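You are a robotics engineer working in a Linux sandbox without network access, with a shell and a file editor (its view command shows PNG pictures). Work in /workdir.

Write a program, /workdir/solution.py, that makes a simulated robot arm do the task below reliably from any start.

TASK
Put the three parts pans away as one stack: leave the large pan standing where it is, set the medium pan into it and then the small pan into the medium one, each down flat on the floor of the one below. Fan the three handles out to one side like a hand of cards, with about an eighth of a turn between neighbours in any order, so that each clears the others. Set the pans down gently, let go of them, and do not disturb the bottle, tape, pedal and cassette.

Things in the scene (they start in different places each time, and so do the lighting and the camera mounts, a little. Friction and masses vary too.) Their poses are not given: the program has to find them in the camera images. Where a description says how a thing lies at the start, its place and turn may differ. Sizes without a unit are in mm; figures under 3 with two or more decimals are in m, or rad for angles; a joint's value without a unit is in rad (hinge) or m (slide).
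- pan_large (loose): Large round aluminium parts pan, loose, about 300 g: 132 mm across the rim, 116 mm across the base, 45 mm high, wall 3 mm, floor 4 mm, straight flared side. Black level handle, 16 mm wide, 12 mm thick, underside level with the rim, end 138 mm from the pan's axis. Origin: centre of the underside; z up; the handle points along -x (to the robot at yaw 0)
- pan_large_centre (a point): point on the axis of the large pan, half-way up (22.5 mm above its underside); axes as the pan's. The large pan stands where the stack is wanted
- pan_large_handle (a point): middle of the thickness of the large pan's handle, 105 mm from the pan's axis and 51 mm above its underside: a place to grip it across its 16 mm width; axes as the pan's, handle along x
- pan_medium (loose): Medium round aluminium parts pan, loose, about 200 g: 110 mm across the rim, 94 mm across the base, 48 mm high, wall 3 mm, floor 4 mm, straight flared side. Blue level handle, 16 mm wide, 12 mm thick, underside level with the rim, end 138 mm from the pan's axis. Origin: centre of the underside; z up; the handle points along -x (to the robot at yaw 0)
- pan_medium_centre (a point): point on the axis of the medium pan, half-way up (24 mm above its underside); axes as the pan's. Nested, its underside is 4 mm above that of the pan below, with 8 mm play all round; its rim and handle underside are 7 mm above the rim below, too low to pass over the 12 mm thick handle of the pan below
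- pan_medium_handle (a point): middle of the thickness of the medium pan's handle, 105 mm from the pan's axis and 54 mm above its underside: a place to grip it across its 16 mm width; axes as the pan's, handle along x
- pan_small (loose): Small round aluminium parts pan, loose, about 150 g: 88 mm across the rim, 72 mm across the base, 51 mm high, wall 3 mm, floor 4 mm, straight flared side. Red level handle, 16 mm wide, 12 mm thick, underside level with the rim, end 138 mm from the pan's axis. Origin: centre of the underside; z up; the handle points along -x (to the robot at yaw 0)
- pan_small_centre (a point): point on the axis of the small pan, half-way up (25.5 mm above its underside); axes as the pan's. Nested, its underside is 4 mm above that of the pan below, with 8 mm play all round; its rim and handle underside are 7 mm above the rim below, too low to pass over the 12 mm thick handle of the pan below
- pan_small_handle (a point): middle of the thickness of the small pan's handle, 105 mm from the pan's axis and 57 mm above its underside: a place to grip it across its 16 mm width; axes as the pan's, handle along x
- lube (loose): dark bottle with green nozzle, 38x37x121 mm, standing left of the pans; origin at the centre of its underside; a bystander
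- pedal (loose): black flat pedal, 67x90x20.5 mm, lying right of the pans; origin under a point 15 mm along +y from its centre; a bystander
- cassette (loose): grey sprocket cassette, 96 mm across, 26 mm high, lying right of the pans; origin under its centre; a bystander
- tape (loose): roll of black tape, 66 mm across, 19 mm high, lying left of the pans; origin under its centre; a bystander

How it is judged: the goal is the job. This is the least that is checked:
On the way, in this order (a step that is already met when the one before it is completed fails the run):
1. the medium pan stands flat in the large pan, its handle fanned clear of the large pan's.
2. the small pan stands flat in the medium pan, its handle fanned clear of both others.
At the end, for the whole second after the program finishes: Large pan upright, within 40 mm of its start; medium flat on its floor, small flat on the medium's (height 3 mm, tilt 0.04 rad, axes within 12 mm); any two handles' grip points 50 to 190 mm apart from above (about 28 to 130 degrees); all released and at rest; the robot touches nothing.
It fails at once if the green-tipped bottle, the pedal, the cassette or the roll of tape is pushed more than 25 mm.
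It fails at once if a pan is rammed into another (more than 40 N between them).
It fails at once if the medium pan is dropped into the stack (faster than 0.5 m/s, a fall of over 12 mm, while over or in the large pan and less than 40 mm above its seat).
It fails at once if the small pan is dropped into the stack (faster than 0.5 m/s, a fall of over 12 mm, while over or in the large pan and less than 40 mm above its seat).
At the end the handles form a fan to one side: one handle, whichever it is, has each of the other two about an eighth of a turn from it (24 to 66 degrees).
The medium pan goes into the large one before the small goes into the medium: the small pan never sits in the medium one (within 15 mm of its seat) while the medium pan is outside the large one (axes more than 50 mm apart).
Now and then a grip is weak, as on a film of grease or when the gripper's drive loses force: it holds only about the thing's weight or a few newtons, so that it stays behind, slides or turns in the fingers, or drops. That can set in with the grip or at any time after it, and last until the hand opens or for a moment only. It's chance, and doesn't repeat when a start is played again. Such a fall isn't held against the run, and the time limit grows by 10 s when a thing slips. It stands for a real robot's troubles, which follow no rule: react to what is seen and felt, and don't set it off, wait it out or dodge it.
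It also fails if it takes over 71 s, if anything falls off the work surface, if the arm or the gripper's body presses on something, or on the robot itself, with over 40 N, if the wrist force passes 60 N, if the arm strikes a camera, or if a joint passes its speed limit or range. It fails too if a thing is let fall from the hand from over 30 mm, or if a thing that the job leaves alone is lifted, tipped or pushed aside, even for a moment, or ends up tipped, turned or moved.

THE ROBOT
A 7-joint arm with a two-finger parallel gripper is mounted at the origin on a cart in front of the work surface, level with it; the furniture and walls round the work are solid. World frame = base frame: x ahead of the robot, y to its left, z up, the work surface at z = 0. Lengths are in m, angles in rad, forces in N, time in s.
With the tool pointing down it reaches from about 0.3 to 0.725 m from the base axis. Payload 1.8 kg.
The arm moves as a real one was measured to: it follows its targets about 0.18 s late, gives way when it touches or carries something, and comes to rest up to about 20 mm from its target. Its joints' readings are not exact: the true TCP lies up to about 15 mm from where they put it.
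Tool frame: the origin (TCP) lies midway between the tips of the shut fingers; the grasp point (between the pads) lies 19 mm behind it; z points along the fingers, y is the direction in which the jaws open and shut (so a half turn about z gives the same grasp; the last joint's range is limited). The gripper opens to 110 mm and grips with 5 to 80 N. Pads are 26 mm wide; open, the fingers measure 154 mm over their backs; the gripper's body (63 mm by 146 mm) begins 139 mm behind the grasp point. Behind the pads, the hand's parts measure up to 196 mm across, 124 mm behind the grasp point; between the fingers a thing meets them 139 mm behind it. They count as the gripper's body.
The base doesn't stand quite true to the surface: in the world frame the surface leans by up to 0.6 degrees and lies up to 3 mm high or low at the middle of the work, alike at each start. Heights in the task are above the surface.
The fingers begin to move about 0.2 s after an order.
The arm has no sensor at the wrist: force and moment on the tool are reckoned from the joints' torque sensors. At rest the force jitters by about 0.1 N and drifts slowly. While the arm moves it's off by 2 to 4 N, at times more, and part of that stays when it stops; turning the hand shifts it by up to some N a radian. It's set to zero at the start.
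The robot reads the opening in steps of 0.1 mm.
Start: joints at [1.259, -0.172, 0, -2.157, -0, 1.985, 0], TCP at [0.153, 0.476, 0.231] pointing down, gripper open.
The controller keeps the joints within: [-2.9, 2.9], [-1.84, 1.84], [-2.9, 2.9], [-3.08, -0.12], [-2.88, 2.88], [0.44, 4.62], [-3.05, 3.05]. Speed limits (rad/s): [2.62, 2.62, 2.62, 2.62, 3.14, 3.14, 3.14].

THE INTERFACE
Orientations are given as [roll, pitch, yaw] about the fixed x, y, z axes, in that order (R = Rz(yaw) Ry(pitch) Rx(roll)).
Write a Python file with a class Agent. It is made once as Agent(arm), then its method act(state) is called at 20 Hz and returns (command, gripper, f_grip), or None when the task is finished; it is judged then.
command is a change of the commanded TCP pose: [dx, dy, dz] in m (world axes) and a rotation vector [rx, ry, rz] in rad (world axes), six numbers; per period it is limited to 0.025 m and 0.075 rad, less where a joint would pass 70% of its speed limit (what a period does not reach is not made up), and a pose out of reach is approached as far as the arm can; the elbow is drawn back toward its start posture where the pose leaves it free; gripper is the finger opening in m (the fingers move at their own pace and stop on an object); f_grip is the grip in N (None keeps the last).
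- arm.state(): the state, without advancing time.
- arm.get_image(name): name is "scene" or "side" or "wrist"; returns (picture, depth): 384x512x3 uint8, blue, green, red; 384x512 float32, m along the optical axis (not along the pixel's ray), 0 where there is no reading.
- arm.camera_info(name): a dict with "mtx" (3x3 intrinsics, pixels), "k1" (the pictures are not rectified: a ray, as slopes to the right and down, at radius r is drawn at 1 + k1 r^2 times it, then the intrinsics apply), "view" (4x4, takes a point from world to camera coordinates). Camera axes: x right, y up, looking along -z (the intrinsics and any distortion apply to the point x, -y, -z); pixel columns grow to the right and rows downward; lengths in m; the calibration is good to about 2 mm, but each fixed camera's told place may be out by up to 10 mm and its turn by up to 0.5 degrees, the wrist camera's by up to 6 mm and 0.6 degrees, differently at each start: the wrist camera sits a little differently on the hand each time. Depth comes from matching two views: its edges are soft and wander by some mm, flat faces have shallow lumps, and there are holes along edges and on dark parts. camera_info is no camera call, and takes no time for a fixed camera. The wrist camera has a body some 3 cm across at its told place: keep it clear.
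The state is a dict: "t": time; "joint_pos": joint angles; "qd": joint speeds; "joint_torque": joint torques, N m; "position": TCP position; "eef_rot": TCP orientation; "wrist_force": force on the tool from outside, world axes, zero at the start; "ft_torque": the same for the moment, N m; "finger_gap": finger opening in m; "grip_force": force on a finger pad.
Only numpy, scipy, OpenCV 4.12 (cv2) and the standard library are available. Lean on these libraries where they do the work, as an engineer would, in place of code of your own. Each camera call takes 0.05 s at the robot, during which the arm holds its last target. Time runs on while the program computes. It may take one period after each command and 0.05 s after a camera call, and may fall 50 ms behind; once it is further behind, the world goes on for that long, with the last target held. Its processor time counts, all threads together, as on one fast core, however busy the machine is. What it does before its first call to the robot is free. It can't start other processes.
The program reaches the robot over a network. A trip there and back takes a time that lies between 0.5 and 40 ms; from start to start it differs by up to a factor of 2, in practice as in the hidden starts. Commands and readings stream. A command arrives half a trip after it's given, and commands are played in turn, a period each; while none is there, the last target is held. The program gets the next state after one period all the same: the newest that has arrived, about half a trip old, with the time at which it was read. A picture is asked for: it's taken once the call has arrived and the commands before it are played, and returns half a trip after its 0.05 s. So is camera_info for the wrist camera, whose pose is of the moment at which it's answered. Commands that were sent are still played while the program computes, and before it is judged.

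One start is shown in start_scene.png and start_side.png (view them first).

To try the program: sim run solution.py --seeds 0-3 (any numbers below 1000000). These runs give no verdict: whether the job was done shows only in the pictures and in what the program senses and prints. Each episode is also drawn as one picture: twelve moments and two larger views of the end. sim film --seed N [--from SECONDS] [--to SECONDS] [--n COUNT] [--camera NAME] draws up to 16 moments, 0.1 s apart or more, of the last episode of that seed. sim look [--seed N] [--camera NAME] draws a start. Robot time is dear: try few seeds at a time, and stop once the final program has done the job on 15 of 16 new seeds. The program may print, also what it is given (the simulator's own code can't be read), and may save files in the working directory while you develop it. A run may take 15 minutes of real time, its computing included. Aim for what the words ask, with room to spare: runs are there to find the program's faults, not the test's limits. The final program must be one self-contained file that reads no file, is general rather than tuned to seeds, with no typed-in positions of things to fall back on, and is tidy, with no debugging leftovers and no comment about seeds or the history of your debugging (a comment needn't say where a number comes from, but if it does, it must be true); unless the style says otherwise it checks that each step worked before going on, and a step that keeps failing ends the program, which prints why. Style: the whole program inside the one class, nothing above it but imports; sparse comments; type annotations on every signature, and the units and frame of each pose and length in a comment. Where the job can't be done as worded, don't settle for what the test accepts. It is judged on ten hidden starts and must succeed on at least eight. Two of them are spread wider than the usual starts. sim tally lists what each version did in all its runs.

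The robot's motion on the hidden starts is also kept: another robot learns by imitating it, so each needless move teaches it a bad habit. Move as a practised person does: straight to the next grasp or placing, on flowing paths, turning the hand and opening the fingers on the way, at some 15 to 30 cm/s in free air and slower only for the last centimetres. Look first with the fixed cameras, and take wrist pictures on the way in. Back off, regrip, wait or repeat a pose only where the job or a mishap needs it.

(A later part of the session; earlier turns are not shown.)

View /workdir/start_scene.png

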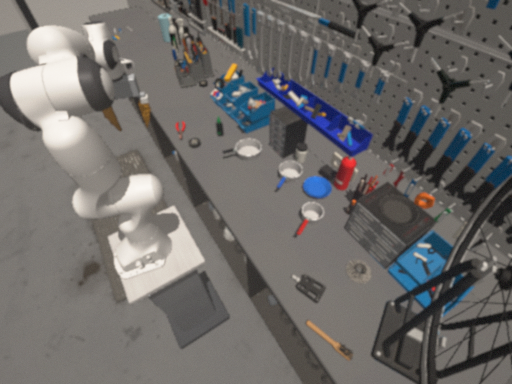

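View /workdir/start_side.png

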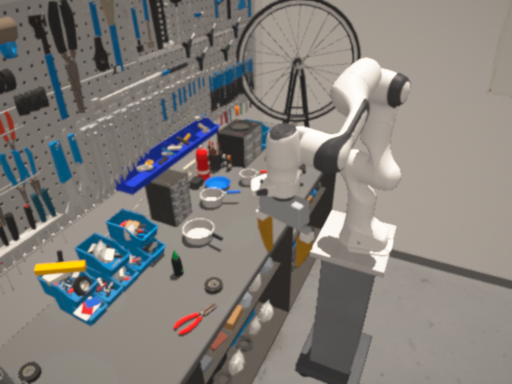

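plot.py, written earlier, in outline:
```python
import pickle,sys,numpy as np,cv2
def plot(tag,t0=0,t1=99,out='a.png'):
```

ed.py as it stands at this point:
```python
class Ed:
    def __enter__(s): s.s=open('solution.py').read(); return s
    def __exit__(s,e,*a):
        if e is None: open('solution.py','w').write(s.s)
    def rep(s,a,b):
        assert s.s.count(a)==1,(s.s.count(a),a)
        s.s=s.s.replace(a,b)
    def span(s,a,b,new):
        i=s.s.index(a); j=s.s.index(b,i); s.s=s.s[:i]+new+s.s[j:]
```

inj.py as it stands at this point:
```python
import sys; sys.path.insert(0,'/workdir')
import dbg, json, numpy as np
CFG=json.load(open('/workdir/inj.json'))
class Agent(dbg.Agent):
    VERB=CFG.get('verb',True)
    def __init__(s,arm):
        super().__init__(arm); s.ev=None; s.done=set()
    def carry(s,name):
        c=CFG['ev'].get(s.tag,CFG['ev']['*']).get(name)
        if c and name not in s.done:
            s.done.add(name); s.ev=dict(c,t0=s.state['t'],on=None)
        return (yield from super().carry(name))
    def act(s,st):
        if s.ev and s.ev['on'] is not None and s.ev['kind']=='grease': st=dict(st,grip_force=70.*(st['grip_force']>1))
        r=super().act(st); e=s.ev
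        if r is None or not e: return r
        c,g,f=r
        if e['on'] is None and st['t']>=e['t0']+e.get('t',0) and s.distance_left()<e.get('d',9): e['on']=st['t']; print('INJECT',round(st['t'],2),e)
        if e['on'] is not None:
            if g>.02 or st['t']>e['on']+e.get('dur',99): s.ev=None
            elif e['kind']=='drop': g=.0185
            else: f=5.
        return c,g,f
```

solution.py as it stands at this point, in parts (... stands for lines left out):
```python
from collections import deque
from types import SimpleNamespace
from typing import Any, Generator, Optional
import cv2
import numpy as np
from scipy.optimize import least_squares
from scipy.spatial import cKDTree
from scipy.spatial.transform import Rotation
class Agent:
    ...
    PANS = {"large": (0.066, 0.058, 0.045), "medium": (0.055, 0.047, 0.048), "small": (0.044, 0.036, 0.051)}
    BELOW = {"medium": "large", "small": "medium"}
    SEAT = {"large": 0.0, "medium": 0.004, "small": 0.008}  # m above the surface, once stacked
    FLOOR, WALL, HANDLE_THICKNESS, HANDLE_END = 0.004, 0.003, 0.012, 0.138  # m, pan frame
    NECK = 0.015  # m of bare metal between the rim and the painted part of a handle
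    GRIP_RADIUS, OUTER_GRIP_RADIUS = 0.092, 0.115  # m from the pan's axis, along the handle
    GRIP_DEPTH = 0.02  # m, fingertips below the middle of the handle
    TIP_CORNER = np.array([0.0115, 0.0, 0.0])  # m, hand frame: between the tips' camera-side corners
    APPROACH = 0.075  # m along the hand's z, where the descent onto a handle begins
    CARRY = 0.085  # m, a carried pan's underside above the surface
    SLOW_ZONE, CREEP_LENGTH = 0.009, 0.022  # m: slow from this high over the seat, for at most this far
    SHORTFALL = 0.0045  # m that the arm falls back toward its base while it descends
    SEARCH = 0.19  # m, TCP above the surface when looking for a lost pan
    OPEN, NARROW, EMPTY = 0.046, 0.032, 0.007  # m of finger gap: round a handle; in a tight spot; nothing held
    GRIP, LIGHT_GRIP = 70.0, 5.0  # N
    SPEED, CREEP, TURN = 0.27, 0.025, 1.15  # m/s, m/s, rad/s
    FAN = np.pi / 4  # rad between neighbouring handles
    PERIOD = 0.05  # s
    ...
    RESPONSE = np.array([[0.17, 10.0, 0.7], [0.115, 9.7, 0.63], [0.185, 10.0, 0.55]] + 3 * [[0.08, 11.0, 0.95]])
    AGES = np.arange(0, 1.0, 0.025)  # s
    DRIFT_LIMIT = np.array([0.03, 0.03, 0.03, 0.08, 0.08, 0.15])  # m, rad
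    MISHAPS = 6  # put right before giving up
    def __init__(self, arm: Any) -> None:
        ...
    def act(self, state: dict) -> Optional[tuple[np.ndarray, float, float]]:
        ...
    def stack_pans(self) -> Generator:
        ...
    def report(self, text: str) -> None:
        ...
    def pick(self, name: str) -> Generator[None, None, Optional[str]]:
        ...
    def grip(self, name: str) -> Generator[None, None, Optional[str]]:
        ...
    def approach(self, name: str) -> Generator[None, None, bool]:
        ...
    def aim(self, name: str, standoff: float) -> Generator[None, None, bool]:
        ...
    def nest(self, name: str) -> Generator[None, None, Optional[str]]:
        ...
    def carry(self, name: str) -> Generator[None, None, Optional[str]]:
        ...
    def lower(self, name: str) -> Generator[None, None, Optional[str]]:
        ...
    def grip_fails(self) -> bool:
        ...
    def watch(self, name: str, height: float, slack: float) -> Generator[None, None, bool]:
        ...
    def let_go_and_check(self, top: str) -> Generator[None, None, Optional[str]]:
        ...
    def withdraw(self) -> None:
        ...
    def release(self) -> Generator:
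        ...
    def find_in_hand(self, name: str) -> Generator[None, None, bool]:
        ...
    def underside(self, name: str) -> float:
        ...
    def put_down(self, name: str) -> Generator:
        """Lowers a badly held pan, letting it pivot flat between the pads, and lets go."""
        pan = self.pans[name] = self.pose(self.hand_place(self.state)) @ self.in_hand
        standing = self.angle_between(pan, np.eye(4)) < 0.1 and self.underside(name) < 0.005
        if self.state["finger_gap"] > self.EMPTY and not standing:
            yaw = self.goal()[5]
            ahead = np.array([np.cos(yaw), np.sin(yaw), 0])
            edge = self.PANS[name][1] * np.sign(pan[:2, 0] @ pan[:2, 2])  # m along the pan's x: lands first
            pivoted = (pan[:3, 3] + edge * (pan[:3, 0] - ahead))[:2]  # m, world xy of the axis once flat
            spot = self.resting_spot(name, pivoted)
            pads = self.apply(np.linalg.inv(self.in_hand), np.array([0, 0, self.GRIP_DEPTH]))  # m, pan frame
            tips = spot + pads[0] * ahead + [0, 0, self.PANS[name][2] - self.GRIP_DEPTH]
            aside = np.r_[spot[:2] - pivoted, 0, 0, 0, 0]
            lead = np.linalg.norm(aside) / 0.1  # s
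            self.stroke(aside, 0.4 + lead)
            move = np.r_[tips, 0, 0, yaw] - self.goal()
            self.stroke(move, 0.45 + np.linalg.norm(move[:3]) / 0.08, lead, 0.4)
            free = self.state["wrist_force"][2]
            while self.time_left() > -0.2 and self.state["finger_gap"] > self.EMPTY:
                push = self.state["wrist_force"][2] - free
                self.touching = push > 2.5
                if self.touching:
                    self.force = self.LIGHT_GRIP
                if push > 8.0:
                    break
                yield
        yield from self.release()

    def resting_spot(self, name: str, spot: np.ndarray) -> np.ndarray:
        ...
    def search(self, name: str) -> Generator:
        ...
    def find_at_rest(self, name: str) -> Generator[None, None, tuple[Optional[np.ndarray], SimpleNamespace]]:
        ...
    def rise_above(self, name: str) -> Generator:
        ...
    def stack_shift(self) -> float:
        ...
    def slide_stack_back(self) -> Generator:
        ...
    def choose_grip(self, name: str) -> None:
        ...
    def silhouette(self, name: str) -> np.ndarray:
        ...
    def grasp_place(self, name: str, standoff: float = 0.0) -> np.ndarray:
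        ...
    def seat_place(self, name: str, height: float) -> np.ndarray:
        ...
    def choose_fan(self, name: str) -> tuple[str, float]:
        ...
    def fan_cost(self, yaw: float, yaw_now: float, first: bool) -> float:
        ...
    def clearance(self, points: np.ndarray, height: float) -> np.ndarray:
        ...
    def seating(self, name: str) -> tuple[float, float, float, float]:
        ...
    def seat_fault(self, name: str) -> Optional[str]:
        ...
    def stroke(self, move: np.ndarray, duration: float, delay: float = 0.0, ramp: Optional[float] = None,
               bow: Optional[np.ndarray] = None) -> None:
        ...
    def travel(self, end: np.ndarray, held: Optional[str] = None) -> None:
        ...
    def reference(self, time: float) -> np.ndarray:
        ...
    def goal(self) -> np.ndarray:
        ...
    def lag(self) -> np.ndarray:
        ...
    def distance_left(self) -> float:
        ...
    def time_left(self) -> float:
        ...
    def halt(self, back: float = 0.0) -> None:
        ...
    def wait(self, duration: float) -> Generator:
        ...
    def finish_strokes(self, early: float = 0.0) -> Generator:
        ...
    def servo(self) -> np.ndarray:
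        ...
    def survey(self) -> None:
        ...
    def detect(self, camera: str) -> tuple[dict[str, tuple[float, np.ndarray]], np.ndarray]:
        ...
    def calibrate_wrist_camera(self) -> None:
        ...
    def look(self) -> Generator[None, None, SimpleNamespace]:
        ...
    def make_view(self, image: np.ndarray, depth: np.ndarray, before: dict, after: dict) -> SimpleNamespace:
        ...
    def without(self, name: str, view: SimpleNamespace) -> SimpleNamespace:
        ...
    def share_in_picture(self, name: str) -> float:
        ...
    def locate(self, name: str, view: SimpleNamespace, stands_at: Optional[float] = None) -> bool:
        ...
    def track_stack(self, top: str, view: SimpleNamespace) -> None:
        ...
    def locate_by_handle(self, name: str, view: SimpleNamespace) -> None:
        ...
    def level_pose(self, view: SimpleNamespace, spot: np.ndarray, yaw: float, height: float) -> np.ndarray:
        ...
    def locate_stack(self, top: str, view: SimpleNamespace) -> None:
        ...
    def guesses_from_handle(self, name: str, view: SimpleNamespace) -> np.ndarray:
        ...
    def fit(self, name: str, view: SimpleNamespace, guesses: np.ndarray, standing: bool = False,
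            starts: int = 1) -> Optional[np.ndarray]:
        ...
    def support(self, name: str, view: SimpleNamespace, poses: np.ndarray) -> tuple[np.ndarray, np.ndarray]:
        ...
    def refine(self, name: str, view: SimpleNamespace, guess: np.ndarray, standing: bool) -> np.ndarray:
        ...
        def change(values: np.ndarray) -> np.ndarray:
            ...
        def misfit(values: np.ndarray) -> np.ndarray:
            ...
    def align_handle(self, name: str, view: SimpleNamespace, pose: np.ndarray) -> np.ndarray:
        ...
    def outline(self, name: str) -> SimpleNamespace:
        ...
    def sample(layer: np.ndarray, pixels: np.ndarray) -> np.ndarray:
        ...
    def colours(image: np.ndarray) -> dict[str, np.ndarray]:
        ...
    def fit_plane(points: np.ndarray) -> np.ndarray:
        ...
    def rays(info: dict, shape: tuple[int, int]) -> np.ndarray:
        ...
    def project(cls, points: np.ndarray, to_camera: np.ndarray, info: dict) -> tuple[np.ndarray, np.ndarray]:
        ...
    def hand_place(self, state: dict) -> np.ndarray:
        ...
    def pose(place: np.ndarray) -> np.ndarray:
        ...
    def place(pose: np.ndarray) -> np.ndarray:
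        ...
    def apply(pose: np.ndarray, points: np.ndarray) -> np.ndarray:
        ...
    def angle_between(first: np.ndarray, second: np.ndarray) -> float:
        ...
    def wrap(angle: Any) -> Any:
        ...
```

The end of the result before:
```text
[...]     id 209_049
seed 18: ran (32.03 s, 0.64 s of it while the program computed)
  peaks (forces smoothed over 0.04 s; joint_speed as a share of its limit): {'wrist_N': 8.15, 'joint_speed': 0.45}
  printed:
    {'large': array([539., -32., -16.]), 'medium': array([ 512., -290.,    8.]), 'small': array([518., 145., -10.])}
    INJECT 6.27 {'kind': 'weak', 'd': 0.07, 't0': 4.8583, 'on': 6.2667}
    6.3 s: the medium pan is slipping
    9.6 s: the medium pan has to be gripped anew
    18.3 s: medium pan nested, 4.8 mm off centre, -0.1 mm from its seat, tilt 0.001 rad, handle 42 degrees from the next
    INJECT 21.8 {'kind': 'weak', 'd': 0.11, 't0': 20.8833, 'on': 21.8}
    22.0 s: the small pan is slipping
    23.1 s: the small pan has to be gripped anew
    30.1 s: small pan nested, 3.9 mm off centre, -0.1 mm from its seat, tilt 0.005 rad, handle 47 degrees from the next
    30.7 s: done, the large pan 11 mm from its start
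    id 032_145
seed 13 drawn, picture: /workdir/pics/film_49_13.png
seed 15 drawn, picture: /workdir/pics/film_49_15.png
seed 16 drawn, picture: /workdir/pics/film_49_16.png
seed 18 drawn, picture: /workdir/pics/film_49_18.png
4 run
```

```bash
cd /workdir; python3 -c "
from plot import *
plot('209_049',16.5,20.5,'a.png');plot('032_145',21,25,'c.png');pics('209_049',17.2,20,'b.png');pics('032_145',21.8,24,'d.png')
a=cv2.imread('b.png');d=cv2.imread('d.png');cv2.imwrite('b.png',np.vstack([a,d]))"
```

View /workdir/a.png

View /workdir/b.png

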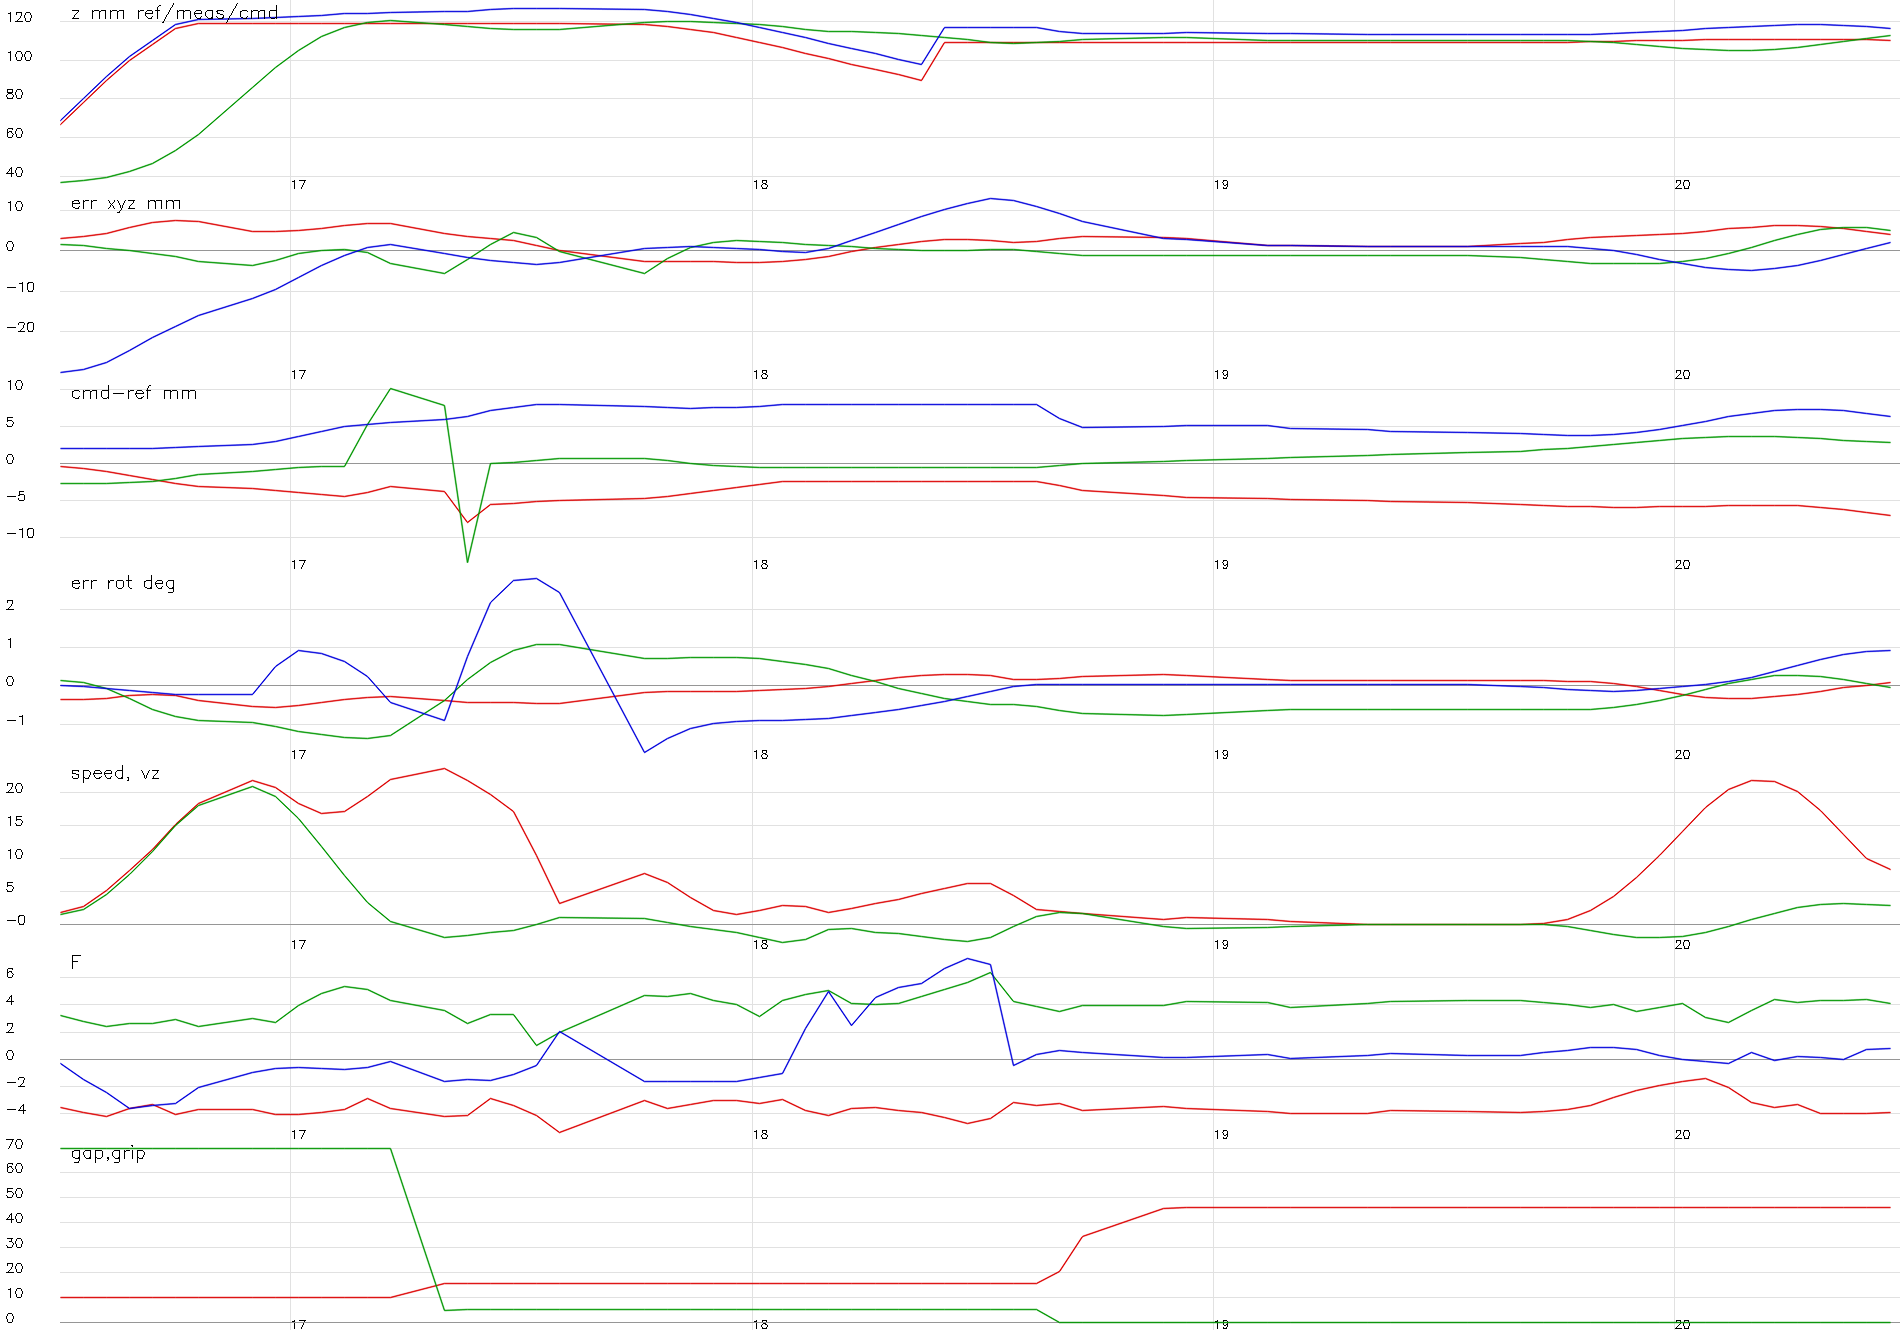

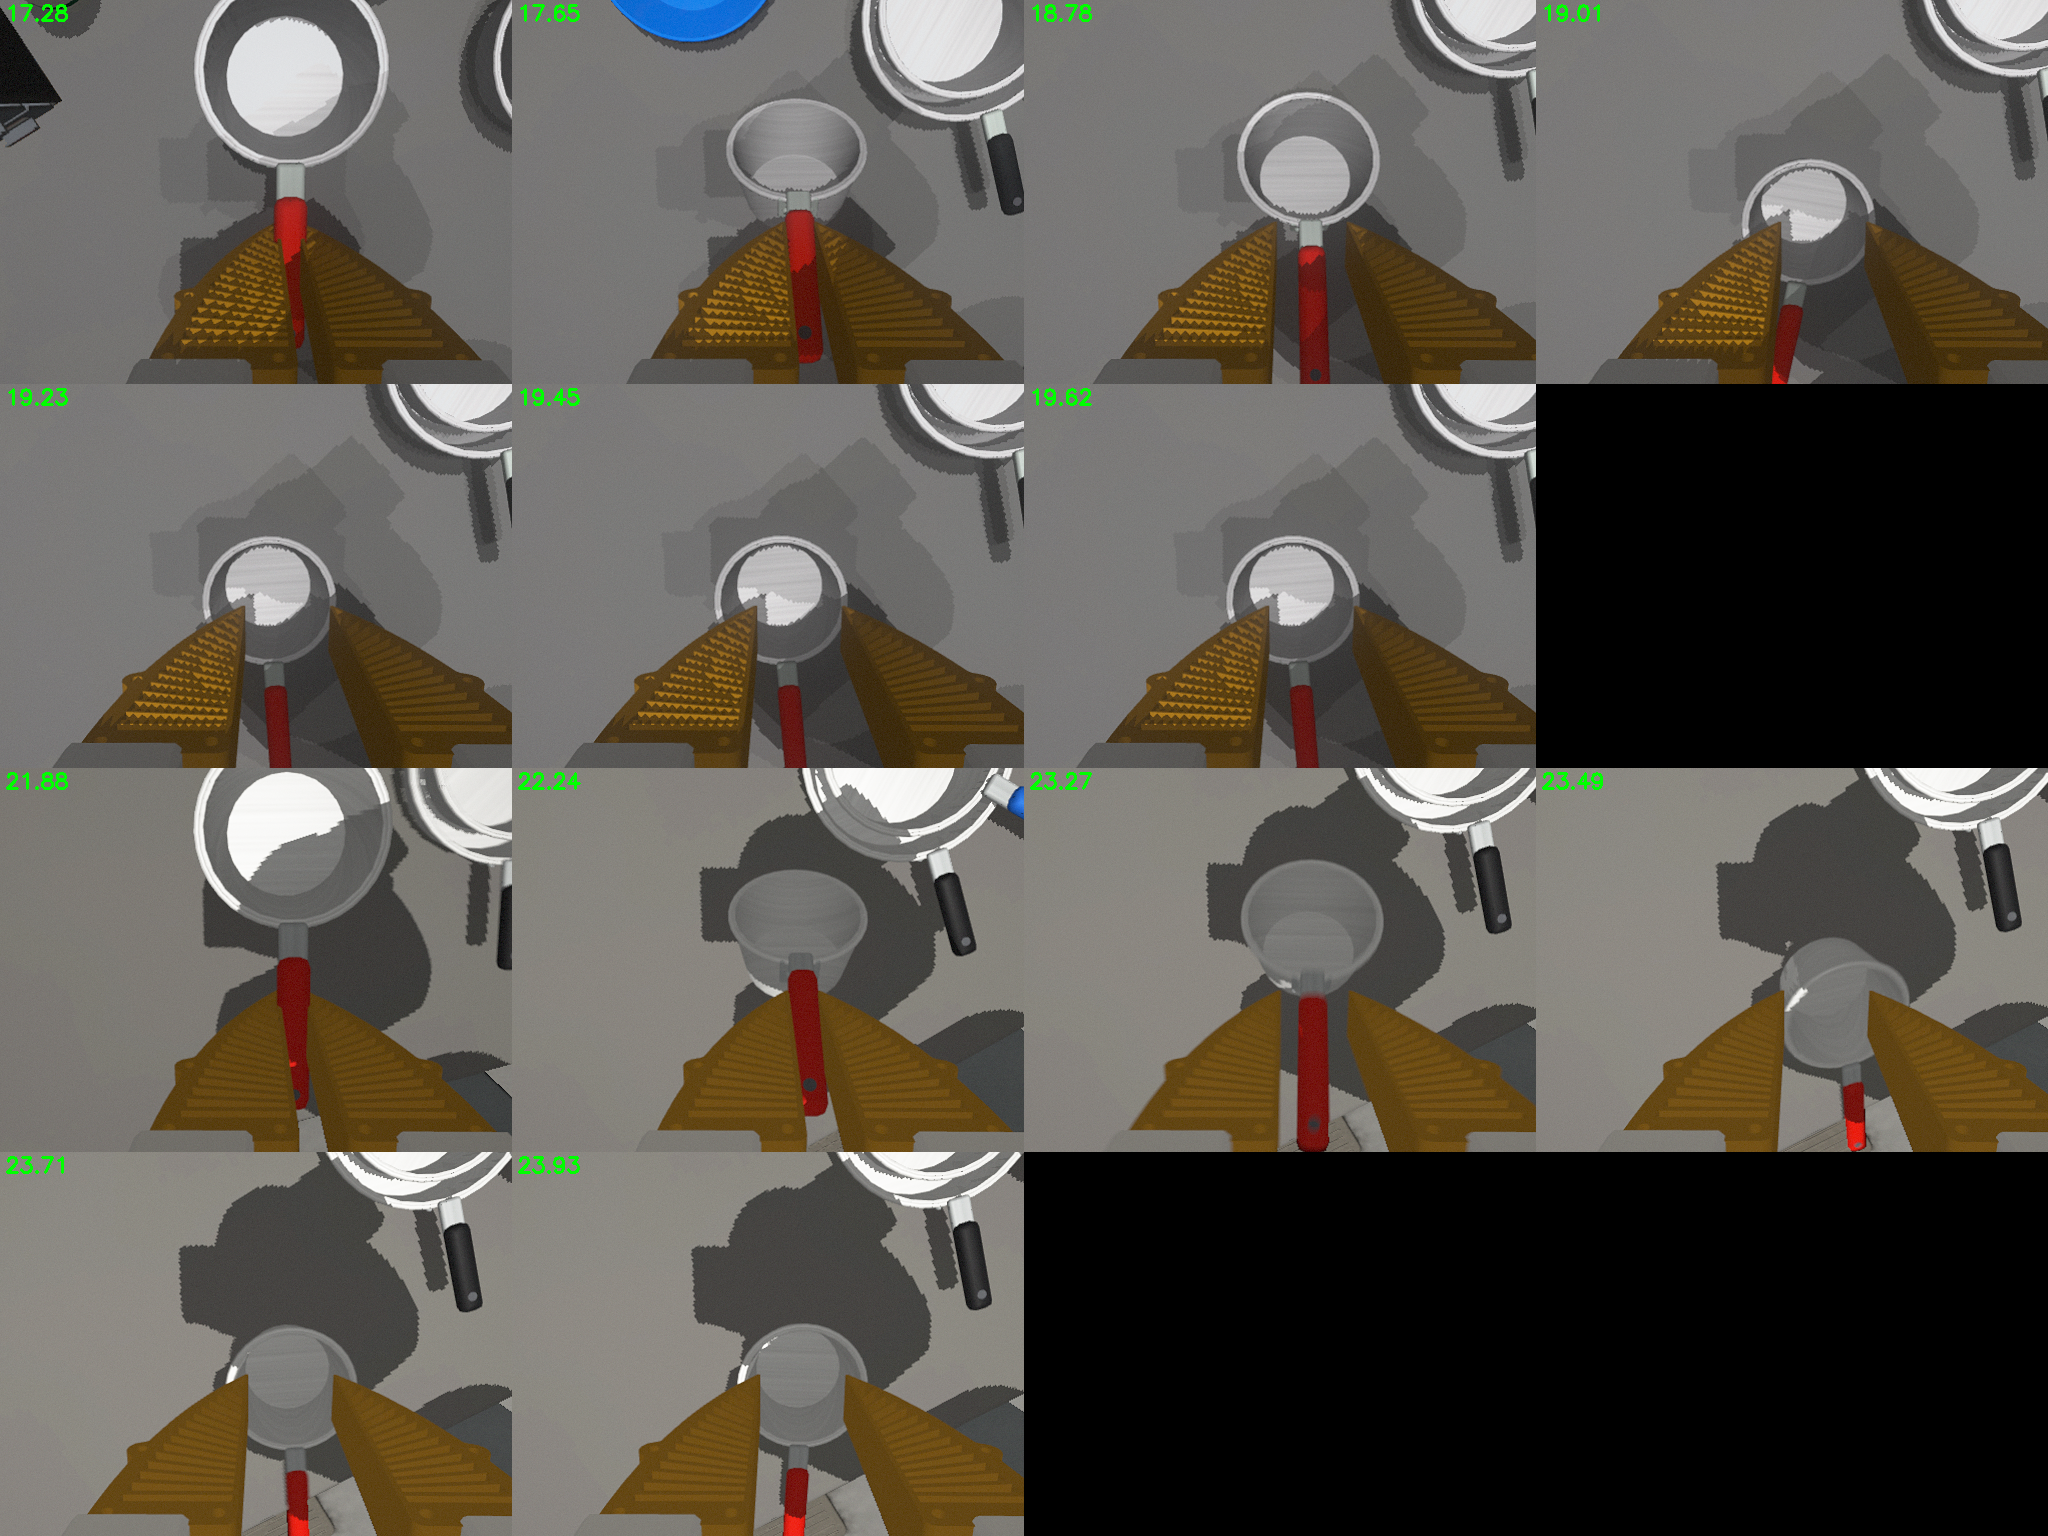

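```bash
cd /workdir; python3 - <<'E'
from ed import *
with Ed() as e:
    e.rep('''            self.stroke(move, 0.45 + np.linalg.norm(move[:3]) / 0.08, lead, 0.4)
''','''            # The hand goes round the grounded edge in an arc; a straight line would jam the pan on it.
            arc = -0.03 * min(self.angle_between(pan, np.eye(4)), 1.0) ** 2 * ahead[:2]  # m, world xy
            self.stroke(move, 0.45 + np.linalg.norm(move[:3]) / 0.08, lead, 0.4, arc)
''')
    e.rep("                if push > 8.0:\n                    break","                if push > 14.0:\n                    break")
E
sim run inj.py --seeds 16,18 | cut -c1-150;python3 -c "
from plot import *
plot('209_049',out='a.png');plot('032_145',out='c.png')"
```

View /workdir/c.png

```text
seed 16: ran (29.4 s, 0.49 s of it while the program computed)
  peaks (forces smoothed over 0.04 s; joint_speed as a share of its limit): {'wrist_N': 5.59, 'joint_speed': 0.51}
  printed:
    {'large': array([ 575., -209.,  -28.]), 'medium': array([563., 280.,   8.]), 'small': array([677.,  49.,   2.])}
    INJECT 4.84 {'kind': 'weak', 't': 1.6, 't0': 3.2417, 'on': 4.8417}
    5.0 s: the medium pan is slipping
    7.5 s: the medium pan has to be gripped anew
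    12.0 s: medium pan nested, 3.5 mm off centre, -0.0 mm from its seat, tilt 0.003 rad, handle 43 degrees from the next
    INJECT 15.65 {'kind': 'weak', 'd': 0.15, 't0': 14.6833, 'on': 15.65}
    15.8 s: the small pan is slipping
    18.5 s: the small pan has to be gripped anew
    27.5 s: small pan nested, 4.0 mm off centre, -0.0 mm from its seat, tilt 0.005 rad, handle 47 degrees from the next
    28.1 s: done, the large pan 7 mm from its start
    id 209_049
seed 18: ran (36.02 s, 0.38 s of it while the program computed)
  peaks (forces smoothed over 0.04 s; joint_speed as a share of its limit): {'wrist_N': 6.81, 'joint_speed': 0.46}
  printed:
    {'large': array([539., -32., -16.]), 'medium': array([ 512., -290.,    8.]), 'small': array([518., 145., -10.])}
    INJECT 6.27 {'kind': 'weak', 'd': 0.07, 't0': 4.8583, 'on': 6.2667}
    6.3 s: the medium pan is slipping
    9.5 s: the medium pan has to be gripped anew
    18.3 s: medium pan nested, 5.9 mm off centre, -0.1 mm from its seat, tilt 0.001 rad, handle 42 degrees from the next
    INJECT 21.77 {'kind': 'weak', 'd': 0.11, 't0': 20.85, 'on': 21.7667}
    21.9 s: the small pan is slipping
    24.9 s: the small pan has to be gripped anew
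    34.1 s: small pan nested, 6.5 mm off centre, -0.0 mm from its seat, tilt 0.003 rad, handle 46 degrees from the next
    34.7 s: done, the large pan 10 mm from its start
    id 032_145
seed 16 drawn, picture: /workdir/pics/film_51_16.png
seed 18 drawn, picture: /workdir/pics/film_51_18.png
2 run
```

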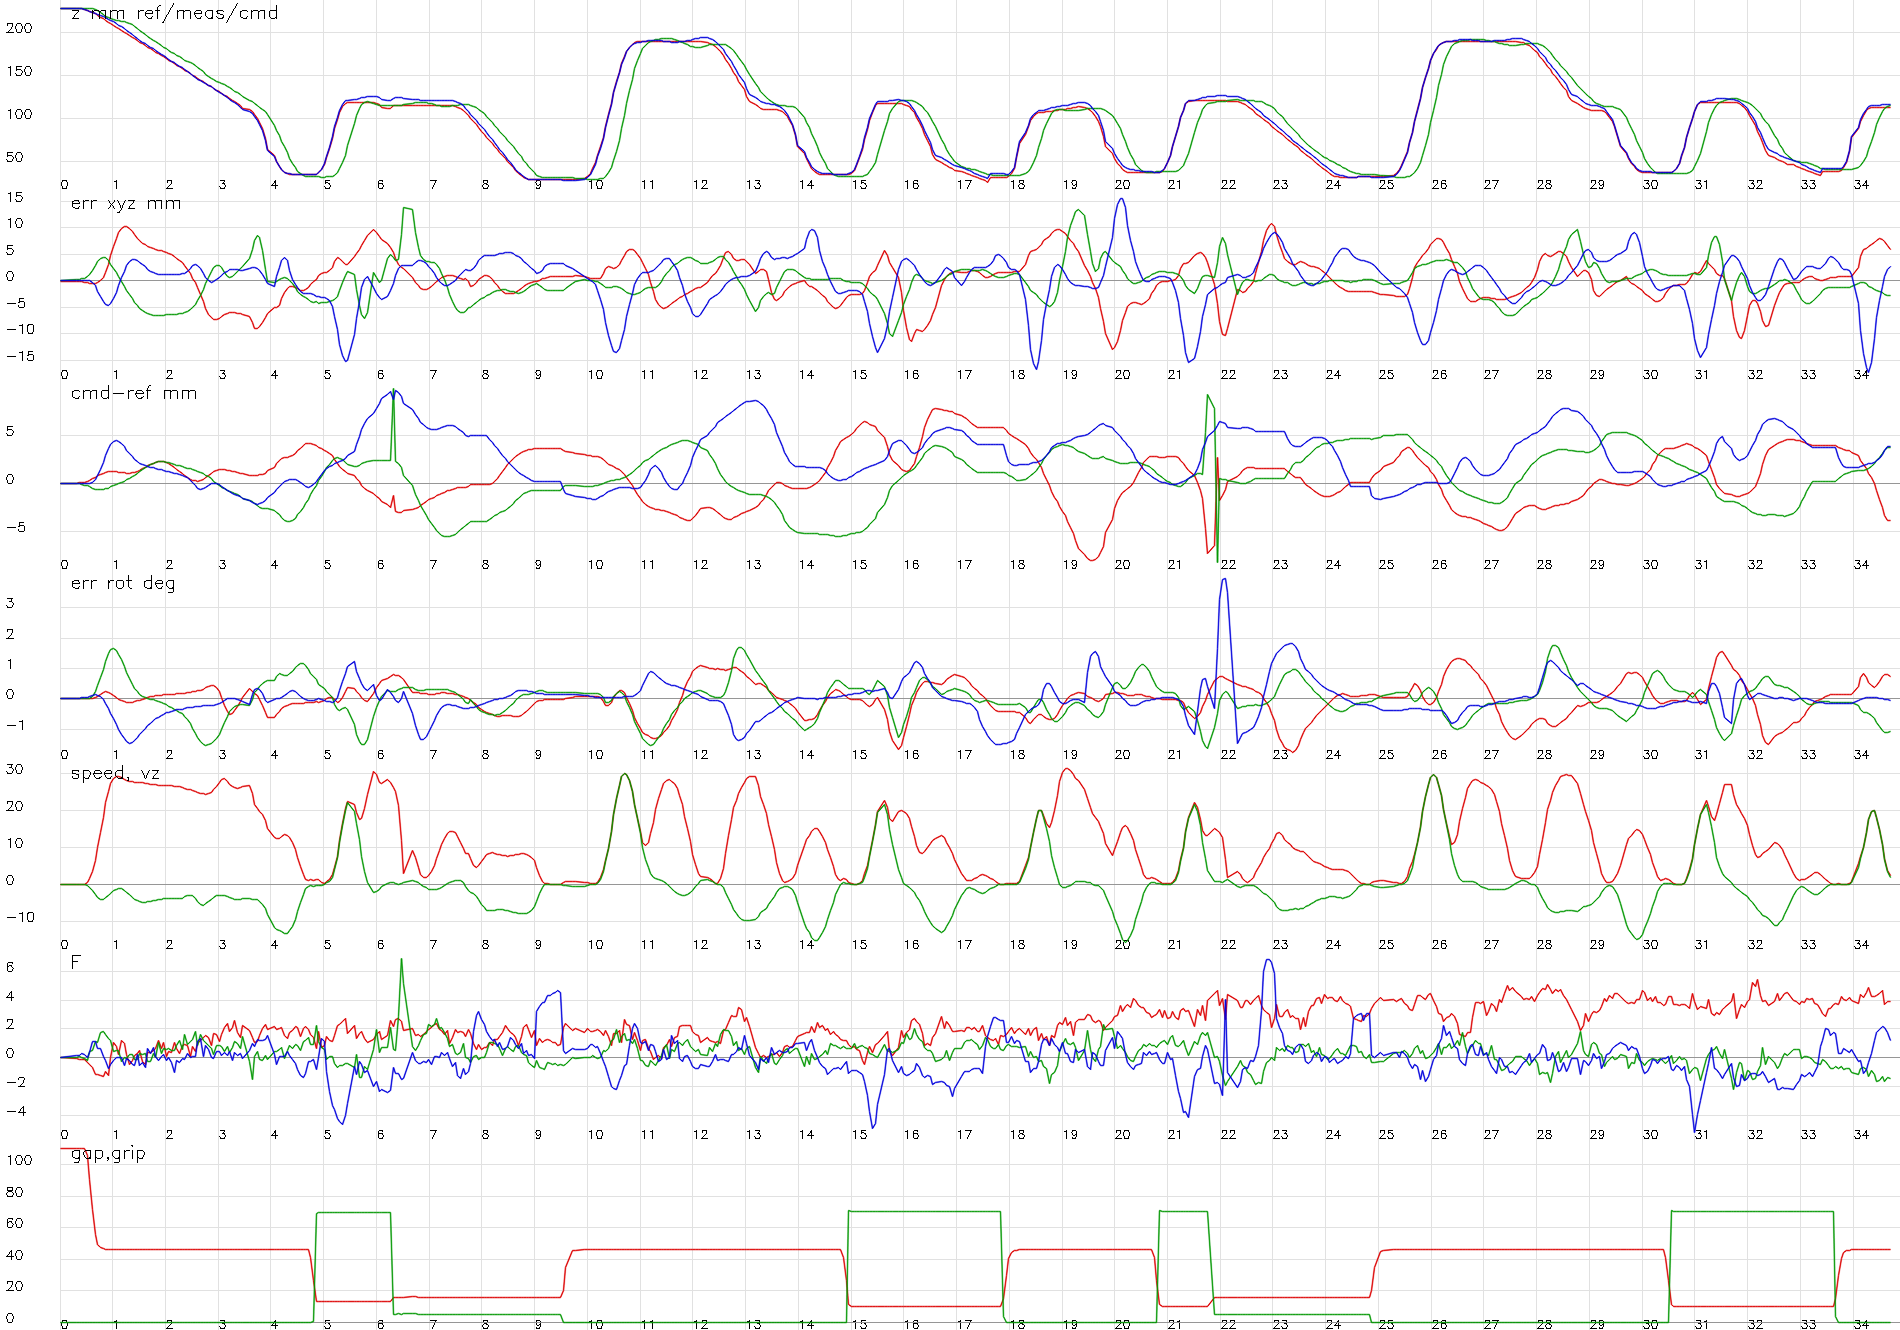

